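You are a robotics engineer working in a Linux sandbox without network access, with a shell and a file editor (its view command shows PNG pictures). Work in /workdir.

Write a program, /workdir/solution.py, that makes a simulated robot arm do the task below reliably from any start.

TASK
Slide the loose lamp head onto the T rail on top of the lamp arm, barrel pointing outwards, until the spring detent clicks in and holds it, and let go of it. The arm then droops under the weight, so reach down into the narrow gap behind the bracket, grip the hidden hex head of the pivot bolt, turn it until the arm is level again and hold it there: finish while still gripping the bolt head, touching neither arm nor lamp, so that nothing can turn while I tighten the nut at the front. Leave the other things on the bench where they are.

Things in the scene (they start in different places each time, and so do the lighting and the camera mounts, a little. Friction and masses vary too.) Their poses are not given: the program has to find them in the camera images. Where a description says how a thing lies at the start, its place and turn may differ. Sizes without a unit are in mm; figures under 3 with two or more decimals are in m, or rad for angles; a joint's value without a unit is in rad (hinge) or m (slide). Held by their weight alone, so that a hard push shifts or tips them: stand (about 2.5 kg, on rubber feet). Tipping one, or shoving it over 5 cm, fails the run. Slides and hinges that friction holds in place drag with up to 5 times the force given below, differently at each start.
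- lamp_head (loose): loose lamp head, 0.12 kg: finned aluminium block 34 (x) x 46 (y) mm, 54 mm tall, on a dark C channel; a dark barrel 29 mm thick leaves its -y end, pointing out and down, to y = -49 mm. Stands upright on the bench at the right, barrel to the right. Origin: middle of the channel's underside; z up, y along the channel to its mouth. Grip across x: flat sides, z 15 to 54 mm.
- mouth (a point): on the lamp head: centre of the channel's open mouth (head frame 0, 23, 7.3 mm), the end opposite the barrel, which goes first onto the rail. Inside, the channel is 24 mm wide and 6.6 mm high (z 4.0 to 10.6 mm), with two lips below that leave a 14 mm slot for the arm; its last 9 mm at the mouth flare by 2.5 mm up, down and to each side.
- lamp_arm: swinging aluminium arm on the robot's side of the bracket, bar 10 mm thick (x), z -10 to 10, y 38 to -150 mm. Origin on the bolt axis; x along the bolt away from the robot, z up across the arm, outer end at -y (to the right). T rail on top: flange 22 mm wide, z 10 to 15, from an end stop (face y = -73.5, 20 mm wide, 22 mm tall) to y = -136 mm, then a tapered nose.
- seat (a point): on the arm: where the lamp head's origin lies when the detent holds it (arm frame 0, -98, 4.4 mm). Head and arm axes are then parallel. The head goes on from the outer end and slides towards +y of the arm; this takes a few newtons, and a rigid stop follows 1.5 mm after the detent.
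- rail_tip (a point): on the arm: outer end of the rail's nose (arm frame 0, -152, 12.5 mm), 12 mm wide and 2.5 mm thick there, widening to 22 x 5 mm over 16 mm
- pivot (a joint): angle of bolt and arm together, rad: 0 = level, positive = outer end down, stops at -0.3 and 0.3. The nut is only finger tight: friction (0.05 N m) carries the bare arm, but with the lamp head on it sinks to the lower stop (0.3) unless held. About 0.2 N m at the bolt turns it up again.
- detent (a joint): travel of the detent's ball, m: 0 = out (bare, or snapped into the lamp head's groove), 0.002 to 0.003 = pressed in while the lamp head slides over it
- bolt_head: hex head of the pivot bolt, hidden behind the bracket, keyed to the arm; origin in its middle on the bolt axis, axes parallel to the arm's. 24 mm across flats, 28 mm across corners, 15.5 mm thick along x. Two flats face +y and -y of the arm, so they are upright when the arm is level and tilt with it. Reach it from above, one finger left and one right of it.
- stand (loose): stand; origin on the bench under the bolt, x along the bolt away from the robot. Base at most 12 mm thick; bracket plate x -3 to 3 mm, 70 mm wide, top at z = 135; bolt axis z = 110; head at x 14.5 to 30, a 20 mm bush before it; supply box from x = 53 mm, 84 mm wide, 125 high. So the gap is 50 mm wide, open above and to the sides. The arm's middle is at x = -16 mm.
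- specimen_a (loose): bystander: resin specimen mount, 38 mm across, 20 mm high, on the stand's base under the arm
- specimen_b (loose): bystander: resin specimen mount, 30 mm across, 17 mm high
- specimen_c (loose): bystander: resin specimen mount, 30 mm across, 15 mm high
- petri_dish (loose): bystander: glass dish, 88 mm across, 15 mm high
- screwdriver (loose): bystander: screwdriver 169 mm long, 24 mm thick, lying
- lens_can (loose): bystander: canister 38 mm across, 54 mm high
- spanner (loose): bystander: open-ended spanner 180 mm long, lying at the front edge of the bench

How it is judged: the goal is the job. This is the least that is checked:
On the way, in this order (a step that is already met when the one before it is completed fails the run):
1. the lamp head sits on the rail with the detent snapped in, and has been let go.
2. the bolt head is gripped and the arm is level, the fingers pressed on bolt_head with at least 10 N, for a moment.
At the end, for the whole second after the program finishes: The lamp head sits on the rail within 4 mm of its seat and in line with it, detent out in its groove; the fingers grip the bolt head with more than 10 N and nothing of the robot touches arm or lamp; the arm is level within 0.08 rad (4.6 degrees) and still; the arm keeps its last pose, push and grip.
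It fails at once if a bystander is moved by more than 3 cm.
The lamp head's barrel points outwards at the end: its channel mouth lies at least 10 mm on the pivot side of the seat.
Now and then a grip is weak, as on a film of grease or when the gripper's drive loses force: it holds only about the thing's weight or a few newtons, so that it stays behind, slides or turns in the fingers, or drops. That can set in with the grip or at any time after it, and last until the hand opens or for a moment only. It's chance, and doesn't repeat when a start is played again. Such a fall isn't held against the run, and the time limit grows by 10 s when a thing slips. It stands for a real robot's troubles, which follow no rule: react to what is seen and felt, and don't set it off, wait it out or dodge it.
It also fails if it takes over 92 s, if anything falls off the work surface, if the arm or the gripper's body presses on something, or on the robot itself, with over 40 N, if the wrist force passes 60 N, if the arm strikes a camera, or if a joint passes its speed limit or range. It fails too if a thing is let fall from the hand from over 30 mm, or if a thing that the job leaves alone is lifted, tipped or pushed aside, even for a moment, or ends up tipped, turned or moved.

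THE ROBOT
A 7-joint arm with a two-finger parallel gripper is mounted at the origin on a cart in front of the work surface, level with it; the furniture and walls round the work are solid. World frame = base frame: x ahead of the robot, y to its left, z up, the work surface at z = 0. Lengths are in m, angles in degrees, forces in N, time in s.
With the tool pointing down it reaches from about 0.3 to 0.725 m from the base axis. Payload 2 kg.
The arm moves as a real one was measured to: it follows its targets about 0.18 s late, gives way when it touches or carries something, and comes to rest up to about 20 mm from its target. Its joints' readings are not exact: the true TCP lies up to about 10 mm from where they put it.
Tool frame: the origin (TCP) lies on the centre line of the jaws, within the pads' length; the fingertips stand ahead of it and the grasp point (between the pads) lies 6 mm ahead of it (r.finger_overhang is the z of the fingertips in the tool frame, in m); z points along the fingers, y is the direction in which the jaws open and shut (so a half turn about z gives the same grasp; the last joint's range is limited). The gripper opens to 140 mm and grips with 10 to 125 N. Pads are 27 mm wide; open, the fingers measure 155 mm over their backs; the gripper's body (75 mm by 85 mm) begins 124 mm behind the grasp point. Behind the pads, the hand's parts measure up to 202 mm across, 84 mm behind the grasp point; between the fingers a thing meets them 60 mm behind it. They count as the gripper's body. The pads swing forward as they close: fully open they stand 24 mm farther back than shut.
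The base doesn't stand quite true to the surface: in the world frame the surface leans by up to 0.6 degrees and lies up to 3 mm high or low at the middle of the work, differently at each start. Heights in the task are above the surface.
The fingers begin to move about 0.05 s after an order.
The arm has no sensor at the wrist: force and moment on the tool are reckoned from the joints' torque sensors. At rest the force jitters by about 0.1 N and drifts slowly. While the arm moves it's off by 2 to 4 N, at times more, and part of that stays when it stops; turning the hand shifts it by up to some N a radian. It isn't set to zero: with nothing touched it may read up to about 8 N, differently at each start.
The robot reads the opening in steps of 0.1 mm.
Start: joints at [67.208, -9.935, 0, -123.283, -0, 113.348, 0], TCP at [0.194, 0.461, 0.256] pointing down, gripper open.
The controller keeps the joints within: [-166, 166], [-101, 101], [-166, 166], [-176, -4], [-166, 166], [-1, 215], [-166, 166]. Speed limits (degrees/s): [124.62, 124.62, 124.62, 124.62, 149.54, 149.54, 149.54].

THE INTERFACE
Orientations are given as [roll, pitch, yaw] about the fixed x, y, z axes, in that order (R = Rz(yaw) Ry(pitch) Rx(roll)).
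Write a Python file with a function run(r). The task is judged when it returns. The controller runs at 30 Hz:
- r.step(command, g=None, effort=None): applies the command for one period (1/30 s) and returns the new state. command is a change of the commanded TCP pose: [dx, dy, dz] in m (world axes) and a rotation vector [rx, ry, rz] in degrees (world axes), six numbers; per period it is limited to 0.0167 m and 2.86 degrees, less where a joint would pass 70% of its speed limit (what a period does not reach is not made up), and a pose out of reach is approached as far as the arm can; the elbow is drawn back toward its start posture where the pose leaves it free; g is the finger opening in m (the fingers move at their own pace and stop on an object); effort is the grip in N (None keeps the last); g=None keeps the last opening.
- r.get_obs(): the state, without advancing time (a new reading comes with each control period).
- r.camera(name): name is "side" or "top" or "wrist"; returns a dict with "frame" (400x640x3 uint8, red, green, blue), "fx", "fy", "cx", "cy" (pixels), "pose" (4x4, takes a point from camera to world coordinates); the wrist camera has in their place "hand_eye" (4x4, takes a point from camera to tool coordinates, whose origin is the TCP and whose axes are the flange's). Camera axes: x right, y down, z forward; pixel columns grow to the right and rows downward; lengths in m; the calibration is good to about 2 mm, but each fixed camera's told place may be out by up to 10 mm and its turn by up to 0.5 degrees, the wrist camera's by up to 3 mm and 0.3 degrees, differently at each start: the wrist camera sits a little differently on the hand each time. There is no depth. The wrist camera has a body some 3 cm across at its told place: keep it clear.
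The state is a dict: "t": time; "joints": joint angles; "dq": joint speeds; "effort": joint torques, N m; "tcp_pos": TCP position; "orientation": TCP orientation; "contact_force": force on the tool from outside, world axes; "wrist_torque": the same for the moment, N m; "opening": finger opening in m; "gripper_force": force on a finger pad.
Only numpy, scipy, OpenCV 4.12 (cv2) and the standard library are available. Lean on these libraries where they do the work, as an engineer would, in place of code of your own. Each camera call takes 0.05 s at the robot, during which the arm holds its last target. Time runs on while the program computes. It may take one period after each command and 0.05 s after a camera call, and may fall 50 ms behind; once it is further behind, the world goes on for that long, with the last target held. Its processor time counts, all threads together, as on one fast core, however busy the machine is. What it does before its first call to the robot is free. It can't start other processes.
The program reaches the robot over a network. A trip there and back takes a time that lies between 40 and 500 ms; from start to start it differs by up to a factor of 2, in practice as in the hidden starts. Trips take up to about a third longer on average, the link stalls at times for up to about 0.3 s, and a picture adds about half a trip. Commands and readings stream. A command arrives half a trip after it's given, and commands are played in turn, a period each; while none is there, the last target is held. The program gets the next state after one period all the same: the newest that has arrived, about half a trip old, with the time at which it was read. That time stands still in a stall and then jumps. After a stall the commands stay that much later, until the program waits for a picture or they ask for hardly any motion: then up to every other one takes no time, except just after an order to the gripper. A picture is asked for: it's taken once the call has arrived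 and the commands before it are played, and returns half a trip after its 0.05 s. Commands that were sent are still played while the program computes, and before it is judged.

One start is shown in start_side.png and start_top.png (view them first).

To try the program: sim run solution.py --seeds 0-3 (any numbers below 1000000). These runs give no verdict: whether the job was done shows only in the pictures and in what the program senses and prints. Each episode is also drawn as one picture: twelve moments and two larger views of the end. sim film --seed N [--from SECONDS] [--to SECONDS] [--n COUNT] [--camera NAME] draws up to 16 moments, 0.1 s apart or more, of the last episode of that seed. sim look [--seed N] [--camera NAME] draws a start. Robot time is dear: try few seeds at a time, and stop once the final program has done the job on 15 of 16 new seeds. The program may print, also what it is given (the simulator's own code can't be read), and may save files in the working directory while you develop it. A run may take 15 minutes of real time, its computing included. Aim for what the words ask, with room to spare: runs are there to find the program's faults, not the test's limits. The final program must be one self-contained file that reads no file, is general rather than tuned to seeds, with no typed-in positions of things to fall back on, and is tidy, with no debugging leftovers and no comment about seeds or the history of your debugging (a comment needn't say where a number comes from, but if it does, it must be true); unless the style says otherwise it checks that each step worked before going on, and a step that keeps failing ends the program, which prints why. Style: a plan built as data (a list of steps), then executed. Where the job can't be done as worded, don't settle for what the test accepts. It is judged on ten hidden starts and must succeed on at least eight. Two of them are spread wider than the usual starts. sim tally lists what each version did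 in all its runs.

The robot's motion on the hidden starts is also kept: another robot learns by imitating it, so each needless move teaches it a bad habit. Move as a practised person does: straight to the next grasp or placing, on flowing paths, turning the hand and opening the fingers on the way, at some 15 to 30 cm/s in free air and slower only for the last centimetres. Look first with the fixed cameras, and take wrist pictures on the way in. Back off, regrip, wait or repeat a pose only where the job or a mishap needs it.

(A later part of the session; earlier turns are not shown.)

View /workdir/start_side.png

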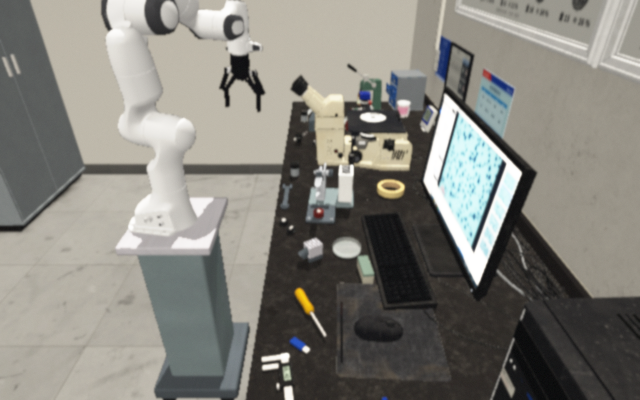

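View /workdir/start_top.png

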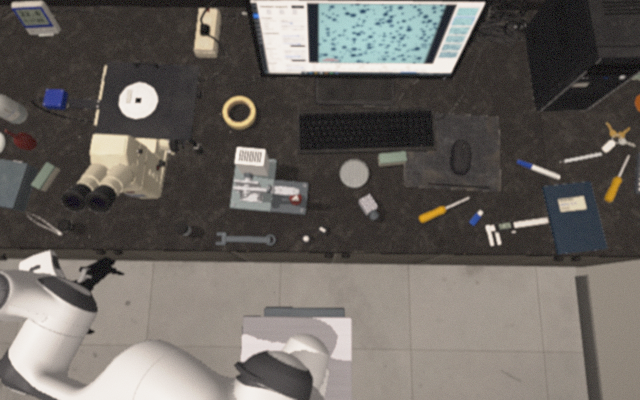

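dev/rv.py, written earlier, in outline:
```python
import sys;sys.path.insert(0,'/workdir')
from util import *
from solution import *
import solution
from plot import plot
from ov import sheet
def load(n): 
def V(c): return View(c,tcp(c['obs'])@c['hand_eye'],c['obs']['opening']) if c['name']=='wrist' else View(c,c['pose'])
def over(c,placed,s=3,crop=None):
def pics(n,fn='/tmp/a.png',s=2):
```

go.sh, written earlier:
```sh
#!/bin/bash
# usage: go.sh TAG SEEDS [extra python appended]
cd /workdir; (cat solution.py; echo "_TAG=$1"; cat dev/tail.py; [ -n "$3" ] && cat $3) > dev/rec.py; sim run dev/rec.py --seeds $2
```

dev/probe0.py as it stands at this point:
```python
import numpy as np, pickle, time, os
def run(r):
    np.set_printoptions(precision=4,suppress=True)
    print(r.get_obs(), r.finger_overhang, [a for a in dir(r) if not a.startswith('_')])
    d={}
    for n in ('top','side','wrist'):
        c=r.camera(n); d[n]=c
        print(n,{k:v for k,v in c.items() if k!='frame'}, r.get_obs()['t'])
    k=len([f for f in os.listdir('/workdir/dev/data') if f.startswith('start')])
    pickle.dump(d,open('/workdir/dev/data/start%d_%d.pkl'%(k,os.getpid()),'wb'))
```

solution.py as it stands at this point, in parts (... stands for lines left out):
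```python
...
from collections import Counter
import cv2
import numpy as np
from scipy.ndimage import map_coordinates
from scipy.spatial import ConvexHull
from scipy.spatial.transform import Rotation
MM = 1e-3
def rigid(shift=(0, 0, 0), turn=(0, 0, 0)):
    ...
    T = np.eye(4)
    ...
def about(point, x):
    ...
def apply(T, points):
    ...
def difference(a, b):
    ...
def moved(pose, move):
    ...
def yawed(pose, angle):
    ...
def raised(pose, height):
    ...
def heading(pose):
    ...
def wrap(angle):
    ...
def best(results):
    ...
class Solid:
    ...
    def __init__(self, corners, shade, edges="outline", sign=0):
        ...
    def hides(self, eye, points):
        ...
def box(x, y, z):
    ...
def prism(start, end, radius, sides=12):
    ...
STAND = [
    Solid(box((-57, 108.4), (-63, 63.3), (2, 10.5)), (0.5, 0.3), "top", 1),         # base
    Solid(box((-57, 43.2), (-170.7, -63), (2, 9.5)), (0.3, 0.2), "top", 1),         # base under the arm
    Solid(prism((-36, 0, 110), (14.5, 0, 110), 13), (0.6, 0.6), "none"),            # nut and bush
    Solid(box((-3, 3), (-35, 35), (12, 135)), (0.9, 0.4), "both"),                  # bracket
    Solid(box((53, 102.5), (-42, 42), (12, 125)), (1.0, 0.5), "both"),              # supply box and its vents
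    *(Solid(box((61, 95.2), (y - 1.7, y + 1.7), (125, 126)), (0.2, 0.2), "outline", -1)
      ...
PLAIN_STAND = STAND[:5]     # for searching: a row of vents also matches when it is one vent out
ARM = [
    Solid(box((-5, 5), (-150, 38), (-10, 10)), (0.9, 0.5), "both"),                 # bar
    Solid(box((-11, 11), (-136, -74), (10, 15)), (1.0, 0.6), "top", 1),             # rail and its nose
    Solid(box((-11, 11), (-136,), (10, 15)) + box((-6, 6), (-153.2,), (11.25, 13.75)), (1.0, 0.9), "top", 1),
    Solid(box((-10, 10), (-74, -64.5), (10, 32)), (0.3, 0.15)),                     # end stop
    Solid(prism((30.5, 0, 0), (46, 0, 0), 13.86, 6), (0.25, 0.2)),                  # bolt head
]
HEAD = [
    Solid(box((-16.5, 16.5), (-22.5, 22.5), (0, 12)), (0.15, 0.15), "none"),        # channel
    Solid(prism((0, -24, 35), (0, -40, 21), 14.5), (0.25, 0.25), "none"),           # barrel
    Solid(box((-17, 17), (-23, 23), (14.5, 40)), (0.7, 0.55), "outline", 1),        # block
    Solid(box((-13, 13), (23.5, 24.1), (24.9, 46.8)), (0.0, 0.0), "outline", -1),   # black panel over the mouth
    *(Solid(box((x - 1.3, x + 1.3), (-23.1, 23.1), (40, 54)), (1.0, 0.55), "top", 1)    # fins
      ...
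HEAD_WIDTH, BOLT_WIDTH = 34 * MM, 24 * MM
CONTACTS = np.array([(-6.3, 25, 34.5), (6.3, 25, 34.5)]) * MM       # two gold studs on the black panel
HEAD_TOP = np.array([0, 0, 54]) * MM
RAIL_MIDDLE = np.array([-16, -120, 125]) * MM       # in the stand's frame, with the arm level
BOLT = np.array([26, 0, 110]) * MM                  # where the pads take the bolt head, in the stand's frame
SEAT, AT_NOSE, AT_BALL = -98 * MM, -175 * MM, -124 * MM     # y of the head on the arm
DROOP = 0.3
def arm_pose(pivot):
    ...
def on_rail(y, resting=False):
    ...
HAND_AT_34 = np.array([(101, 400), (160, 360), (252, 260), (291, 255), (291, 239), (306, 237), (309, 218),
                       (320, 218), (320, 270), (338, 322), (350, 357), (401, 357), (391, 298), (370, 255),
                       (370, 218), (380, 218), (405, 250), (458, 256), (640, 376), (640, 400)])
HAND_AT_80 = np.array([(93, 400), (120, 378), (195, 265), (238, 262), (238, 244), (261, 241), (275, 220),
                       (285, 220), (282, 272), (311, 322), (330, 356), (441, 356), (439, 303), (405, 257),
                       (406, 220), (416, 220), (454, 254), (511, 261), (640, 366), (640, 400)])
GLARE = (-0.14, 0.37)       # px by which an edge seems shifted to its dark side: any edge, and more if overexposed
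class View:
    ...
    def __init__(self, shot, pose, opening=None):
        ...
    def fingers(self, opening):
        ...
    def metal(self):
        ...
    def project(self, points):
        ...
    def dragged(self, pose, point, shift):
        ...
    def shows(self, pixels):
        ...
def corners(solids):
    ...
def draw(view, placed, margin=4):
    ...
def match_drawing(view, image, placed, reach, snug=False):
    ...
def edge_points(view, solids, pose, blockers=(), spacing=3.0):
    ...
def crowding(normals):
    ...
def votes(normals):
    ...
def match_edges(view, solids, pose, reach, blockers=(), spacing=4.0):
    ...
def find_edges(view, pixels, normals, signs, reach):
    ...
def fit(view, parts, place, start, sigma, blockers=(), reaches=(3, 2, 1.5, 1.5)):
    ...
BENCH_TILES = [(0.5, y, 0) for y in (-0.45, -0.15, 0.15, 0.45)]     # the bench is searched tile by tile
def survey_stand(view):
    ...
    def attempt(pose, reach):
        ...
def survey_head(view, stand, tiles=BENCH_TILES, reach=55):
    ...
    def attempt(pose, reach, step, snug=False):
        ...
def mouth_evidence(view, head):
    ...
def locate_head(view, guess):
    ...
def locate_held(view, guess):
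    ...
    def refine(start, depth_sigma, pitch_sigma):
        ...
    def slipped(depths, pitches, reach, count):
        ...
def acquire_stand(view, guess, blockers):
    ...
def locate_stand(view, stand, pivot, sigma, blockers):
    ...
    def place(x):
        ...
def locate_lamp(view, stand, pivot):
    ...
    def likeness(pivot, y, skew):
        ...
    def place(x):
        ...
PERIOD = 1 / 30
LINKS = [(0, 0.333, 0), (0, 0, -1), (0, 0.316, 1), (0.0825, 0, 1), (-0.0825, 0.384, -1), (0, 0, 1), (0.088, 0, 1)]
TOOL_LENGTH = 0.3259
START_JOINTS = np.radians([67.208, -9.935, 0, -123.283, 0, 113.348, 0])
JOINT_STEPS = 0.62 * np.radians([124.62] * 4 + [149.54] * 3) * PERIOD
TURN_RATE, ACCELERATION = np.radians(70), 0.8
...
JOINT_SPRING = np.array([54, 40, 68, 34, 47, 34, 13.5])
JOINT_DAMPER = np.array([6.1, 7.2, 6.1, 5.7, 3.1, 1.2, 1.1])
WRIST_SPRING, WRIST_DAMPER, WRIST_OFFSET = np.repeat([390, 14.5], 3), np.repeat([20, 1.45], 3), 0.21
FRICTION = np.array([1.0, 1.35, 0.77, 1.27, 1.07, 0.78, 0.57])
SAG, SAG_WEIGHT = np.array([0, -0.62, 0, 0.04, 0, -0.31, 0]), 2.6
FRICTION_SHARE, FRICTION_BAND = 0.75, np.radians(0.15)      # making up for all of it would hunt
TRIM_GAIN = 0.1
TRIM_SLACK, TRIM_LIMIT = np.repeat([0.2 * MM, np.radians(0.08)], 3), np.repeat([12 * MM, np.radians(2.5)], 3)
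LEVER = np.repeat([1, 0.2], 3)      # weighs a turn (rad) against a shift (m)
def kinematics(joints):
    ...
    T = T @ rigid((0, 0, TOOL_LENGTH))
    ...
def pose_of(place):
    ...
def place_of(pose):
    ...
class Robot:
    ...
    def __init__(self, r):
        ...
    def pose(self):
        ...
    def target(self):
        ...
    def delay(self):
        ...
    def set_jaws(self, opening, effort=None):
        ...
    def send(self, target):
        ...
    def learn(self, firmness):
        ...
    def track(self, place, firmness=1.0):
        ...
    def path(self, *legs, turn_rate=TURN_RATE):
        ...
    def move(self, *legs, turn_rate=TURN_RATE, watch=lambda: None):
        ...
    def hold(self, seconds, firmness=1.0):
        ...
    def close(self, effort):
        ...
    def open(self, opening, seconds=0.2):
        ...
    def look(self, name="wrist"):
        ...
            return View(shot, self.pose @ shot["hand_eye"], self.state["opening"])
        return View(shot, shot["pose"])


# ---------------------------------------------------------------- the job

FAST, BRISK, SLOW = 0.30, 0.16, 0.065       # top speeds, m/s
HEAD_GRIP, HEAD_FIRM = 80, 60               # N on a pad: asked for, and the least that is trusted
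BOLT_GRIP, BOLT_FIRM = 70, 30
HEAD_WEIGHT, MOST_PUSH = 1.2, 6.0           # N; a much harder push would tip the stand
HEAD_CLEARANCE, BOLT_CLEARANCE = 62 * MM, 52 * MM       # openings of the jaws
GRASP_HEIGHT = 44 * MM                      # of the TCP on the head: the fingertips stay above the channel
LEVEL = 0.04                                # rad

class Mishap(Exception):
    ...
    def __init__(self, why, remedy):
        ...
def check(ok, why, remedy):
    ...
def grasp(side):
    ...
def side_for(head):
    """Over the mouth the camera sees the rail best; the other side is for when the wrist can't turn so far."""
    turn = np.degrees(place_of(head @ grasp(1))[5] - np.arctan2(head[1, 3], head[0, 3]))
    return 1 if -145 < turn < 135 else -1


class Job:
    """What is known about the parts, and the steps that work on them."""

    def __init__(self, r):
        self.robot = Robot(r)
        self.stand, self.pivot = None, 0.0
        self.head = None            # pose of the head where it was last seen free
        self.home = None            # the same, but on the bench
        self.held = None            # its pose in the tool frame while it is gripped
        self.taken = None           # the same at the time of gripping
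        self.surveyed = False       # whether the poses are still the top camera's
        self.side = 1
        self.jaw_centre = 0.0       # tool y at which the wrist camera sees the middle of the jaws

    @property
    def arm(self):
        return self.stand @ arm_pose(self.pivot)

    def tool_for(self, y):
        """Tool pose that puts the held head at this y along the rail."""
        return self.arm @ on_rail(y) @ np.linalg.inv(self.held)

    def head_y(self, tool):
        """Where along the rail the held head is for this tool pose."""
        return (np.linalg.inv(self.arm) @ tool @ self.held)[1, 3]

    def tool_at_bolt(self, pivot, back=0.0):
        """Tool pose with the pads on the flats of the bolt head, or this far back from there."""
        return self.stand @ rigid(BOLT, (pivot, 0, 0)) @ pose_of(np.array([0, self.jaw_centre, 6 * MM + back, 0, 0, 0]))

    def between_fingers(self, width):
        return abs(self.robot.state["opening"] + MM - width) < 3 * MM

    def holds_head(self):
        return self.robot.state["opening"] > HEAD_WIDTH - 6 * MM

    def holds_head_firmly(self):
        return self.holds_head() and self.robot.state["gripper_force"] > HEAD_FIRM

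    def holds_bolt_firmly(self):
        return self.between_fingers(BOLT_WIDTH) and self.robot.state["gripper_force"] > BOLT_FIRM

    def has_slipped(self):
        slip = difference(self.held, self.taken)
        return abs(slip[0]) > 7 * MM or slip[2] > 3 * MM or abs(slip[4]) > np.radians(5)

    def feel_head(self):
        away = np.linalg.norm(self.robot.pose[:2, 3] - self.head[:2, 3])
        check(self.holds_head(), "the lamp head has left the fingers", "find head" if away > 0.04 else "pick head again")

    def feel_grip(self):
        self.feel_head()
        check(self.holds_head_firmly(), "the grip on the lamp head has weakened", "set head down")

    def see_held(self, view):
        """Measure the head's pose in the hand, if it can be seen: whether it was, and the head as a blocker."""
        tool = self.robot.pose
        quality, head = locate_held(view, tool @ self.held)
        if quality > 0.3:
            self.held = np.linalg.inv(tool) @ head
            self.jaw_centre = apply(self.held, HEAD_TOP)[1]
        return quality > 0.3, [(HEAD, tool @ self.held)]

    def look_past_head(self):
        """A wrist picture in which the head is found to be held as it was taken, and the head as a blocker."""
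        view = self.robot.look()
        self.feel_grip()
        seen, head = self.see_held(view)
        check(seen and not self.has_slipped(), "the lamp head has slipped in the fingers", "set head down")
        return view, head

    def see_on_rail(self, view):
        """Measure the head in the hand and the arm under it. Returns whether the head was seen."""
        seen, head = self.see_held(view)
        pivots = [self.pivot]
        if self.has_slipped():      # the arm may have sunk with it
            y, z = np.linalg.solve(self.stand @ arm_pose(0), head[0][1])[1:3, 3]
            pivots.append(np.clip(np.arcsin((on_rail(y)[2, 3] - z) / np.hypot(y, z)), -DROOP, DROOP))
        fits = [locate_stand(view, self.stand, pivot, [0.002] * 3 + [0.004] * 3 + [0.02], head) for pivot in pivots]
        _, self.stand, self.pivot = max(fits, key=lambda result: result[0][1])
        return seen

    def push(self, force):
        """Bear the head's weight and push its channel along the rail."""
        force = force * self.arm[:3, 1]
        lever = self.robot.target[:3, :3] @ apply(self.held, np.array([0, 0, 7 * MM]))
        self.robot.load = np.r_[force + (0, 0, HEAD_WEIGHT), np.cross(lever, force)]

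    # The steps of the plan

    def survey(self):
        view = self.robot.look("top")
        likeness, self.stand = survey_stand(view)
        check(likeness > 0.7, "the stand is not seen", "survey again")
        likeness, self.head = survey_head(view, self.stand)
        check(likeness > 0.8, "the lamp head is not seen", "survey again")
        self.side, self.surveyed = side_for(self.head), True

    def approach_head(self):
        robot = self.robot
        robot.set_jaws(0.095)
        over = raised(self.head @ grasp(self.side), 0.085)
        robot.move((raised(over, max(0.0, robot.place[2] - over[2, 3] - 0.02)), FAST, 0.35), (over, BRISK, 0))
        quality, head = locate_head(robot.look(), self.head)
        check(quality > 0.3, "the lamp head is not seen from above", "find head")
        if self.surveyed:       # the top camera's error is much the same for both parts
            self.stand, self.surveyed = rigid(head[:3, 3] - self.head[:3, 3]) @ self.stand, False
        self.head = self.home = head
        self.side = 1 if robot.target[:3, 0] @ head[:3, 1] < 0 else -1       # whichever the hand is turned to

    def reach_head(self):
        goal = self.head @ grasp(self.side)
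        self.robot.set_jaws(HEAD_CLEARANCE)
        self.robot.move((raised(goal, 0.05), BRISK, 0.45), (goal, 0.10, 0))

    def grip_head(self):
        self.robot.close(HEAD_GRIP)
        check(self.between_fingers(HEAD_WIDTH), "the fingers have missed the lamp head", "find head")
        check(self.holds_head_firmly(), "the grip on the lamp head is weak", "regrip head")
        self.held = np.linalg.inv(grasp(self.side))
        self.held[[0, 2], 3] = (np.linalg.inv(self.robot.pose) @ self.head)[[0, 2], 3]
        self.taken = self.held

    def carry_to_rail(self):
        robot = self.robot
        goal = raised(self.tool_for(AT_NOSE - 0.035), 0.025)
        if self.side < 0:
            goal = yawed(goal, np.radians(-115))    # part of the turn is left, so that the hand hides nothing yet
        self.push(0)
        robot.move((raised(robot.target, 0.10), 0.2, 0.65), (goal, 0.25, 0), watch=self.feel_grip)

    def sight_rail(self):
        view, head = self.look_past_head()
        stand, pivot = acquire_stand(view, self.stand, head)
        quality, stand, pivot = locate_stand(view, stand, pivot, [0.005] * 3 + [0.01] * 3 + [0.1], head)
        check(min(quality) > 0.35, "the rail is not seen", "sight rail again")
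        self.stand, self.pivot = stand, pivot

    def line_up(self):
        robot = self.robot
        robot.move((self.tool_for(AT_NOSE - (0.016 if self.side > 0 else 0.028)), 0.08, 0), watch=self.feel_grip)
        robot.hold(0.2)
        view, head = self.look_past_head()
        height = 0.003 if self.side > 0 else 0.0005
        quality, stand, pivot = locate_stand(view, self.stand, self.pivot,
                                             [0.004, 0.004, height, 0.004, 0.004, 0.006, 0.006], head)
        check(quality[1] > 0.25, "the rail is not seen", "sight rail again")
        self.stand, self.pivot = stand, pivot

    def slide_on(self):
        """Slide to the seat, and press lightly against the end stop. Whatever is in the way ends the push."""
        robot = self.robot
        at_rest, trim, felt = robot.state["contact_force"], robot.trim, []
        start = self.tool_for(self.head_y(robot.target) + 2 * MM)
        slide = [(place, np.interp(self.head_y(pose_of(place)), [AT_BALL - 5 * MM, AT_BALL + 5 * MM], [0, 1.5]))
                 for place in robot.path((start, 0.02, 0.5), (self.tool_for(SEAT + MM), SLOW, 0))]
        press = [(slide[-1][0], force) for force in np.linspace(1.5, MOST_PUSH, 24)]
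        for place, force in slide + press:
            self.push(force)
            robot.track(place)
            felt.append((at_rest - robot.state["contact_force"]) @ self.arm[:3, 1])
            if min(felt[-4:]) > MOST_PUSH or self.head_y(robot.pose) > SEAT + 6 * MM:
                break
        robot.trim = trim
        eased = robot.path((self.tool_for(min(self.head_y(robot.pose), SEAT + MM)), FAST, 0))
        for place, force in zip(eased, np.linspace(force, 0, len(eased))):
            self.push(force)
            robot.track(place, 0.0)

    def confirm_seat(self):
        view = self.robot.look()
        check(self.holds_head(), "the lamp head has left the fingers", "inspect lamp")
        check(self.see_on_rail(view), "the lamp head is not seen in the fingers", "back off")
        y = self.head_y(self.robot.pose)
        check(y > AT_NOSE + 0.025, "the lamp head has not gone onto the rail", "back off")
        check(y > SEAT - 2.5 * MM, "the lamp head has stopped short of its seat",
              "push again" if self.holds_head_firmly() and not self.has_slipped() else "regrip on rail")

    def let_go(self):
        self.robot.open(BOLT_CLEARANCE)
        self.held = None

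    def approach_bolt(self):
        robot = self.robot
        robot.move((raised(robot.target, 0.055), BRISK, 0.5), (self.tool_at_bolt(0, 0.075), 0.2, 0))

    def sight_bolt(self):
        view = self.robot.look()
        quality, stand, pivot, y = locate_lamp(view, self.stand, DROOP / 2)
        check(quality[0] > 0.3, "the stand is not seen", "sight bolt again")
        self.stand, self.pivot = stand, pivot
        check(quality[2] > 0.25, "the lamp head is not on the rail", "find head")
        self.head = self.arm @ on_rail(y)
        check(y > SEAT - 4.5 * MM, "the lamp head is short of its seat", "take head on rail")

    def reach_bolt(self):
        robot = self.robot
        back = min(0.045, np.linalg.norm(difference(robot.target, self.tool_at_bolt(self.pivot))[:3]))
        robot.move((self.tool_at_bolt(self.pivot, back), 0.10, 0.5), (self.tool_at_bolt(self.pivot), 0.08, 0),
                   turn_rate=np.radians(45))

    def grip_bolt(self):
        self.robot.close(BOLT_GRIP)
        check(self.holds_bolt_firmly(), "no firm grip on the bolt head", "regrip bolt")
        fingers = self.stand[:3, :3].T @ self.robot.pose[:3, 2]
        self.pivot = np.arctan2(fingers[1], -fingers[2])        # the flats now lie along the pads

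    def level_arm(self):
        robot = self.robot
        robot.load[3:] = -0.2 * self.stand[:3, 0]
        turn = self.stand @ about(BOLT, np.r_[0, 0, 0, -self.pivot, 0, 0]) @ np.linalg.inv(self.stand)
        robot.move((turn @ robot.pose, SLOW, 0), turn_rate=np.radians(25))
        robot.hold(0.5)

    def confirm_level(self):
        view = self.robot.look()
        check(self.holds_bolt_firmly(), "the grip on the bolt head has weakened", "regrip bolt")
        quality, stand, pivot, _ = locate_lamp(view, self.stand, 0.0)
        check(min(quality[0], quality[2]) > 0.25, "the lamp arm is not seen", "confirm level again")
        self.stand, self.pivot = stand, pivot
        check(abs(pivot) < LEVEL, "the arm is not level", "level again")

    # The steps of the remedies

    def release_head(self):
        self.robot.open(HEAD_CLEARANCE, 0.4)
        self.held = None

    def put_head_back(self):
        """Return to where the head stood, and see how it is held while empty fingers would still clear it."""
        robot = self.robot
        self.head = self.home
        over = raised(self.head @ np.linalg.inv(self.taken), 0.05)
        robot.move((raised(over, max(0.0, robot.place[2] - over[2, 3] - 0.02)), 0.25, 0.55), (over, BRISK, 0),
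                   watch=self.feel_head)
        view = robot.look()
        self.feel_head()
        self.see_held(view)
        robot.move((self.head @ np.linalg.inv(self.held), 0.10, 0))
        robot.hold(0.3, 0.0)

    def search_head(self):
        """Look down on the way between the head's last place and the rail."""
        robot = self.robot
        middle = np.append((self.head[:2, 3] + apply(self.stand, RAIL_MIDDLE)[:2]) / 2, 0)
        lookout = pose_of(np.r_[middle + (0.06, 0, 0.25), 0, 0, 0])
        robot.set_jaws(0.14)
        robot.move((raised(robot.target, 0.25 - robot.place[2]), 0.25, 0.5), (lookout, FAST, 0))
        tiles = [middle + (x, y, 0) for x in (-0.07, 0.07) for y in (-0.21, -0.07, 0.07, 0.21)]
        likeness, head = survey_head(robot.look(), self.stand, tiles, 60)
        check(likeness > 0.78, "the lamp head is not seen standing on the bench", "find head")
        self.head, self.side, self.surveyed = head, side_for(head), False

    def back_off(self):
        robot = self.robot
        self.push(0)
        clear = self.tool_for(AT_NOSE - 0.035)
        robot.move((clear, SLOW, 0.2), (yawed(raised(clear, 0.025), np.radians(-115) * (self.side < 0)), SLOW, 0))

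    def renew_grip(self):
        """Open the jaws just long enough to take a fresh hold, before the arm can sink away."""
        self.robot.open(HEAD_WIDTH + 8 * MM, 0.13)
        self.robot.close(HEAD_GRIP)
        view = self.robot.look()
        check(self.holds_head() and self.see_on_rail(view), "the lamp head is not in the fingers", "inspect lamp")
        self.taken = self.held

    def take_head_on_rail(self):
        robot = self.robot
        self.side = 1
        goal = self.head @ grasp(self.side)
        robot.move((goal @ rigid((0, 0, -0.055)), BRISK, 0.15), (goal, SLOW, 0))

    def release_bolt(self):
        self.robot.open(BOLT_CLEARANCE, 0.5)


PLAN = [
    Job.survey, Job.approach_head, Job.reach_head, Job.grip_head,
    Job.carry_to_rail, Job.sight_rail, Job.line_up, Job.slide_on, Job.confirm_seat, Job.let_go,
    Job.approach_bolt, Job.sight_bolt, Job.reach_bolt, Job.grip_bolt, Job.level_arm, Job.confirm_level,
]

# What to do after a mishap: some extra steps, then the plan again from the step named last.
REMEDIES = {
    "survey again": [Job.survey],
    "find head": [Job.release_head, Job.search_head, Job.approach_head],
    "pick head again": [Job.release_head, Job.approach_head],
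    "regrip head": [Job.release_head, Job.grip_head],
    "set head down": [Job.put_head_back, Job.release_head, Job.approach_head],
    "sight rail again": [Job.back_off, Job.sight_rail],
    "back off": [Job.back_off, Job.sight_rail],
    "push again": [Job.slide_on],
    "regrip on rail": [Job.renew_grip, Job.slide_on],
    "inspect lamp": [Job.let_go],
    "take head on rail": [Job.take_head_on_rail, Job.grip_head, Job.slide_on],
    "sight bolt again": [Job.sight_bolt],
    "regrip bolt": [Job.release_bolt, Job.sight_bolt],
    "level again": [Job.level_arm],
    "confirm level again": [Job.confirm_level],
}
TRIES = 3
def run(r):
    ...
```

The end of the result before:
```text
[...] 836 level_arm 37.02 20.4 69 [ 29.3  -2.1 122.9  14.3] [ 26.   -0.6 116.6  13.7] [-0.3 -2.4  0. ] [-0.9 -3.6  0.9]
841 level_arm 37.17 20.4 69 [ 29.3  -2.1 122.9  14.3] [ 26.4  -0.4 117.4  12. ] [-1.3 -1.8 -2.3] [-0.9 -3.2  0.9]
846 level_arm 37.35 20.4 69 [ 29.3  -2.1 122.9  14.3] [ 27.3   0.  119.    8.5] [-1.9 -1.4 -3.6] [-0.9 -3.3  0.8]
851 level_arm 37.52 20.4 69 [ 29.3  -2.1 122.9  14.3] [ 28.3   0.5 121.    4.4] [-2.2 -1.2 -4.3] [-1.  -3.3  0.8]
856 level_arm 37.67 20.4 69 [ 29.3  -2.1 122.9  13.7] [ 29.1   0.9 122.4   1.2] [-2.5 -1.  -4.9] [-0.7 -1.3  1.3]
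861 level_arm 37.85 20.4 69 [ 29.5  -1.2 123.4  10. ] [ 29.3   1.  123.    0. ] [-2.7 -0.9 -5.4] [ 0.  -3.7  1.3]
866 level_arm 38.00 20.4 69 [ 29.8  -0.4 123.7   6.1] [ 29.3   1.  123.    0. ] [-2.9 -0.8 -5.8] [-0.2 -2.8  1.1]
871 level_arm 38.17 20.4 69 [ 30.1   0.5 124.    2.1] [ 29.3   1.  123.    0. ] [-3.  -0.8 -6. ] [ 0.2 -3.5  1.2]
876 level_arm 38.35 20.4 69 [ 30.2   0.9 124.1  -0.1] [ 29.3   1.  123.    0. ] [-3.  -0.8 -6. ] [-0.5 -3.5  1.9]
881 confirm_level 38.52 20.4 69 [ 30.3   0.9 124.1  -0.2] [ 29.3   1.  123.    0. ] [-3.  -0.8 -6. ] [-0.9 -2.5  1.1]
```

```bash
cd /workdir && python3 - <<'E'
exec(open('dev/ed.py').read())
rep("""        self.head = None            # pose of the head where it was last seen free
        self.home = None            # the same, but on the bench
""","""        self.head = None            # pose of the head where it last stood on the bench
""")
rep("""        self.surveyed = False       #""","""        self.along = SEAT           # its y on the rail after it has been let go
        self.surveyed = False       #""")
rep("self.head = self.home = head","self.head = head")
between("    def feel_head(self):","    def see_held(self, view):",'''    def carried(self):
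        """How far the hand has been sent from where it took the head."""
        return np.linalg.norm(difference(self.robot.target @ self.taken, self.head)[:3])

    def feel_head(self):
        check(self.holds_head(), "the lamp head has left the fingers",
              "pick head again" if self.carried() < 0.12 else "find head")

    def feel_grip(self):
        self.feel_head()
        check(self.holds_head_firmly(), "the grip on the lamp head has weakened",
              "regrip head" if self.carried() < 0.03 else "take head back")

''')
rep('"the lamp head has slipped in the fingers", "set head down")','"the lamp head has slipped in the fingers", "take head back")')
between("    def grip_head(self):","    def carry_to_rail(self):",'''    def grip_head(self):
        self.robot.close(HEAD_GRIP)
        check(self.between_fingers(HEAD_WIDTH), "the fingers have missed the lamp head", "pick head again")
        self.held = self.taken = np.linalg.inv(grasp(self.side))
        self.held[[0, 2], 3] = (np.linalg.inv(self.robot.pose) @ self.head)[[0, 2], 3]
        self.feel_grip()

''')
rep('''        self.head = self.arm @ on_rail(y)
''','''        self.along = y
''')
rep("turn_rate=np.radians(45))","turn_rate=TILT_RATE)")
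rep("turn_rate=np.radians(25))","turn_rate=TILT_RATE)")
rep("HEAD_GRIP, HEAD_FIRM =","TILT_RATE = np.radians(25)                  # per second, about the bolt: tilting swings the whole wrist\nHEAD_GRIP, HEAD_FIRM =")
between("    def put_head_back(self):","    def search_head(self):",'''    def return_head(self):
        """Go back over the head's old place, and see how it is held while empty fingers would still clear it."""
        robot = self.robot
        over = raised(self.head @ np.linalg.inv(self.taken), 0.05)
        robot.move((raised(over, max(0.0, robot.place[2] - over[2, 3] - 0.02)), 0.25, 0.55), (over, BRISK, 0),
                   watch=self.feel_head)
        view = robot.look()
        self.feel_head()
        seen, _ = self.see_held(view)
        check(seen, "the lamp head is not seen in the fingers", "set head down and look")

    def set_head_down(self):
        robot = self.robot
        robot.move((self.head @ np.linalg.inv(self.held), 0.08, 0))
        robot.hold(0.3, 0.0)
        robot.open(HEAD_CLEARANCE, 0.4)
        self.head[:2, 3] = (robot.pose @ self.held)[:2, 3]

    def square_up(self):
        """Bring the open jaws to the proper grasp, if the head had slipped in them."""
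        if self.has_slipped():
            self.robot.move((self.head @ grasp(self.side), SLOW, 0), turn_rate=TILT_RATE)

''')
between("    def renew_grip(self):","    def release_bolt(self):",'''    def ease_grip(self):
        """Open the jaws just long enough for a fresh hold, before the arm can sink away."""
        self.robot.open(HEAD_WIDTH + 8 * MM, 0.13)

    def reach_head_on_rail(self):
        self.side = 1
        self.held = self.taken = np.linalg.inv(grasp(1))
        goal = self.tool_for(self.along)
        self.robot.move((goal @ rigid((0, 0, -0.06)), BRISK, 0.1), (goal, SLOW, 0), turn_rate=np.radians(50))

    def grip_on_rail(self):
        self.robot.close(HEAD_GRIP)
        view = self.robot.look()
        check(self.holds_head() and self.see_on_rail(view), "the lamp head is not in the fingers", "inspect lamp")
        self.taken = self.held

''')
rep('''    "regrip head": [Job.release_head, Job.grip_head],
    "set head down": [Job.put_head_back, Job.release_head, Job.approach_head],
''','''    "regrip head": [Job.set_head_down, Job.grip_head],
    "take head back": [Job.return_head, Job.set_head_down, Job.square_up, Job.grip_head],
    "set head down and look": [Job.set_head_down, Job.approach_head],
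''')
rep("[Job.renew_grip, Job.slide_on]","[Job.ease_grip, Job.grip_on_rail, Job.slide_on]")
rep("[Job.take_head_on_rail, Job.grip_head, Job.slide_on]","[Job.reach_head_on_rail, Job.grip_on_rail, Job.slide_on]")
rep('''    "sight rail again": [Job.back_off, Job.sight_rail],
''','')
s=s.replace('"the rail is not seen", "sight rail again"','"the rail is not seen", "back off"')
save()
E
(cat dev/f1.py; echo "FAULTS=[('carry_to_rail',1,4,'weak',0),('carry_to_rail',2,30,'weak',0),('slide_on',1,52,.036,45),('level_arm',1,25,'weak',0)]") > dev/fx.py; dev/go.sh 9 104 dev/fx.py | cut -c1-170; python3 - <<'E'
import sys;sys.path.insert(0,'/workdir/dev')
from rv import *
pics('9_')
E
```

View /tmp/a.png

```text
seed 104: ran (61.41 s, 2.38 s of it while the program computed)
  peaks (forces smoothed over 0.04 s; joint_speed as a share of its limit): {'wrist_N': 6.75, 'joint_speed': 0.61}
  printed:
          survey_stand (0.9443, <[544.2 161.2  -0. ] [ 0.  0. -8.]>)
          survey_head (0.967, <[ 497.7 -296.6   -0. ] [ 0.  0. 10.]>)
          locate_head (0.5827, <[ 509.4 -307.4    1.3] [-0.   0.1 12.8]>)
      7.4 grip_head open 32.0 gf 81 F [-3.4 -2.7  0.5] held [ 1.05 -0.   41.85] on arm <[  34.5 -459.6 -110. ] [ 0.1  0.1 20.5]>
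    >>> fault ('carry_to_rail', 1, 4, 'weak', 0)
    carry_to_rail: the grip on the lamp head has weakened; remedy: regrip head.
      9.2 grip_head open 31.8 gf 81 F [-2.1 -2.6  1.5] held [-1.2  -0.   42.33] on arm <[  33.5 -456.  -110. ] [ 0.2 -0.1 21.4]>
    >>> fault ('carry_to_rail', 2, 30, 'weak', 0)
    carry_to_rail: the grip on the lamp head has weakened; remedy: take head back.
          locate_held (0.6699, <[ 507.5 -312.2   46.1] [-0.5  0.8 12.2]>)
     14.2 grip_head open 31.8 gf 81 F [-4.1 -1.1  1.9] held [ 0.21 -0.   43.16] on arm <[  36.2 -452.2 -110. ] [ 0.  -0.3 20.7]>
          locate_held (0.6817, <[509.2 -54.  144.3] [ 0.   0.2 -7.8]>)
          acquire_stand (<[563.8 148.5   0.6] [-0.8 -1.  -7.2]>, 0)
          locate_stand ((0.8258, 0.782), <[563.7 148.5   1. ] [-0.6 -1.2 -7.2]>, -0.004861)
     16.8 sight_rail open 31.8 gf 81 F [-2.5 -2.1  1. ] held [ 0.78  1.69 41.94] on arm <[  -9.7 -209.    31.1] [ 0.8  1.4 -0.7]>
          locate_held (0.6787, <[520.  -35.9 116. ] [-0.5 -0.8 -7.1]>)
          locate_stand ((0.7393, 0.8333), <[563.2 151.5   2.4] [-0.4 -1.3 -6.9]>, -0.00552)
     18.6 line_up open 31.8 gf 81 F [-3.3 -1.   0.9] held [ 0.73  1.91 41.85] on arm <[  -1.9 -192.     1.7] [ 0.2  0.5 -0.2]>
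    >>> fault ('slide_on', 1, 52, 0.036, 45)
     23.0 confirm_seat open 0.0 gf 0 F [-3.4 -1.4  2.3] held [ 0.73  1.91 41.85] on arm <[  1.6 -96.9   6.1] [ 0.2 -0.2 -0.4]>
    confirm_seat: the lamp head has left the fingers; remedy: inspect lamp.
          locate_lamp ((0.7949, 0.7097, 0.07944), <[565.1 151.7   4.2] [-0.3 -1.5 -7.2]>, 0.3071, -0.1374)
     26.2 sight_bolt open 52.0 gf 0 F [-0.5 -4.   1.8] 
    sight_bolt: the lamp head is not on the rail; remedy: find head.
          survey_head (0.8755, <[516.5 -52.2  -0. ] [  0.   0. 180.]>)
     29.5 search_head open 139.9 gf 0 F [-0.6 -2.4  2.7] 
          locate_head (0.5832, <[518.  -47.4   4.7] [-0.2  0.   0.6]>)
     34.6 grip_head open 31.7 gf 81 F [ 0.1 -1.5  1.3] held [-0.56 -0.   43.05] on arm <[  -6.  -227.1  -42.8] [-17.5   2.8   7.5]>
          locate_held (0.5313, <[532.3 -69.7  81.2] [   8.3  -19.4 -120.6]>)
          acquire_stand (<[562.9 155.2   6.5] [ 0.6 -1.6 -6.8]>, 0.275)
          locate_stand ((0.7489, 0.547), <[562.8 155.4   5. ] [ 0.1 -0.5 -6.8]>, 0.2858)
     38.3 sight_rail open 31.7 gf 81 F [-1.4 -3.2  1.8] held [ 2.04  1.79 44.07] on arm <[  13.2 -227.1   32. ] [  -1.8  -34.2 -109.9]>
          locate_held (0.6002, <[521.4 -39.   62. ] [16.3 -1.7 -7. ]>)
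          locate_stand ((0.5593, 0.7857), <[562.2 152.3   3.1] [-0.2 -0.5 -6.8]>, 0.2931)
     42.1 line_up open 31.7 gf 81 F [ 0.5 -1.4  0.5] held [ 2.24  1.72 44.19] on arm <[  -1.4 -201.6    6.9] [-0.2 -0.3 -0.3]>
          locate_held (0.537, <[533.8  62.7  90.6] [16.7 -1.5 -6.6]>)
          locate_stand ((0.6163, 0.6667), <[562.6 153.3   2.3] [-0.5 -0.5 -6.8]>, 0.29)
     46.6 confirm_seat open 31.7 gf 81 F [ 0.3 -1.3 -0.1] held [ 2.28  1.77 44.33] on arm <[ -1.  -96.5   5.5] [0.6 0.  0.1]>
          locate_lamp ((0.7896, 0.5843, 0.6639), <[565.6 149.7   3.8] [-0.3 -1.5 -7.4]>, 0.2617, -0.09923)
     50.0 sight_bolt open 52.0 gf 0 F [-0.6 -3.3  1.9] 
     52.2 grip_bolt open 21.1 gf 70 F [-2.3 -2.4  2.9] 
    >>> fault ('level_arm', 1, 25, 'weak', 0)
     54.4 confirm_level open 21.1 gf 3 F [-0.2 -1.6  2.8] 
    confirm_level: the grip on the bolt head has weakened; remedy: regrip bolt.
          locate_lamp ((0.7919, 0.6528, 0.7326), <[564.3 153.8   4. ] [-0.2 -1.3 -7.2]>, 0.2715, -0.1)
     55.6 sight_bolt open 52.0 gf 0 F [-1.7 -4.   2.4] 
     57.4 grip_bolt open 20.8 gf 70 F [-0.9 -3.1  1. ] 
          locate_lamp ((0.7627, 0.6057, 0.7407), <[564.2 154.1   4.2] [-0.2 -1.2 -7.1]>, 0.006169, -0.1001)
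     59.6 confirm_level open 20.8 gf 70 F [ 0.2 -3.3  3.3] 
    Done: the lamp head is seated and the arm is held +0.4 degrees from level.
    /workdir/dev/data/run_9_7892.pkl trip 0.25
seed 104 drawn, picture: /workdir/pics/film_24_104.png
1 run
```

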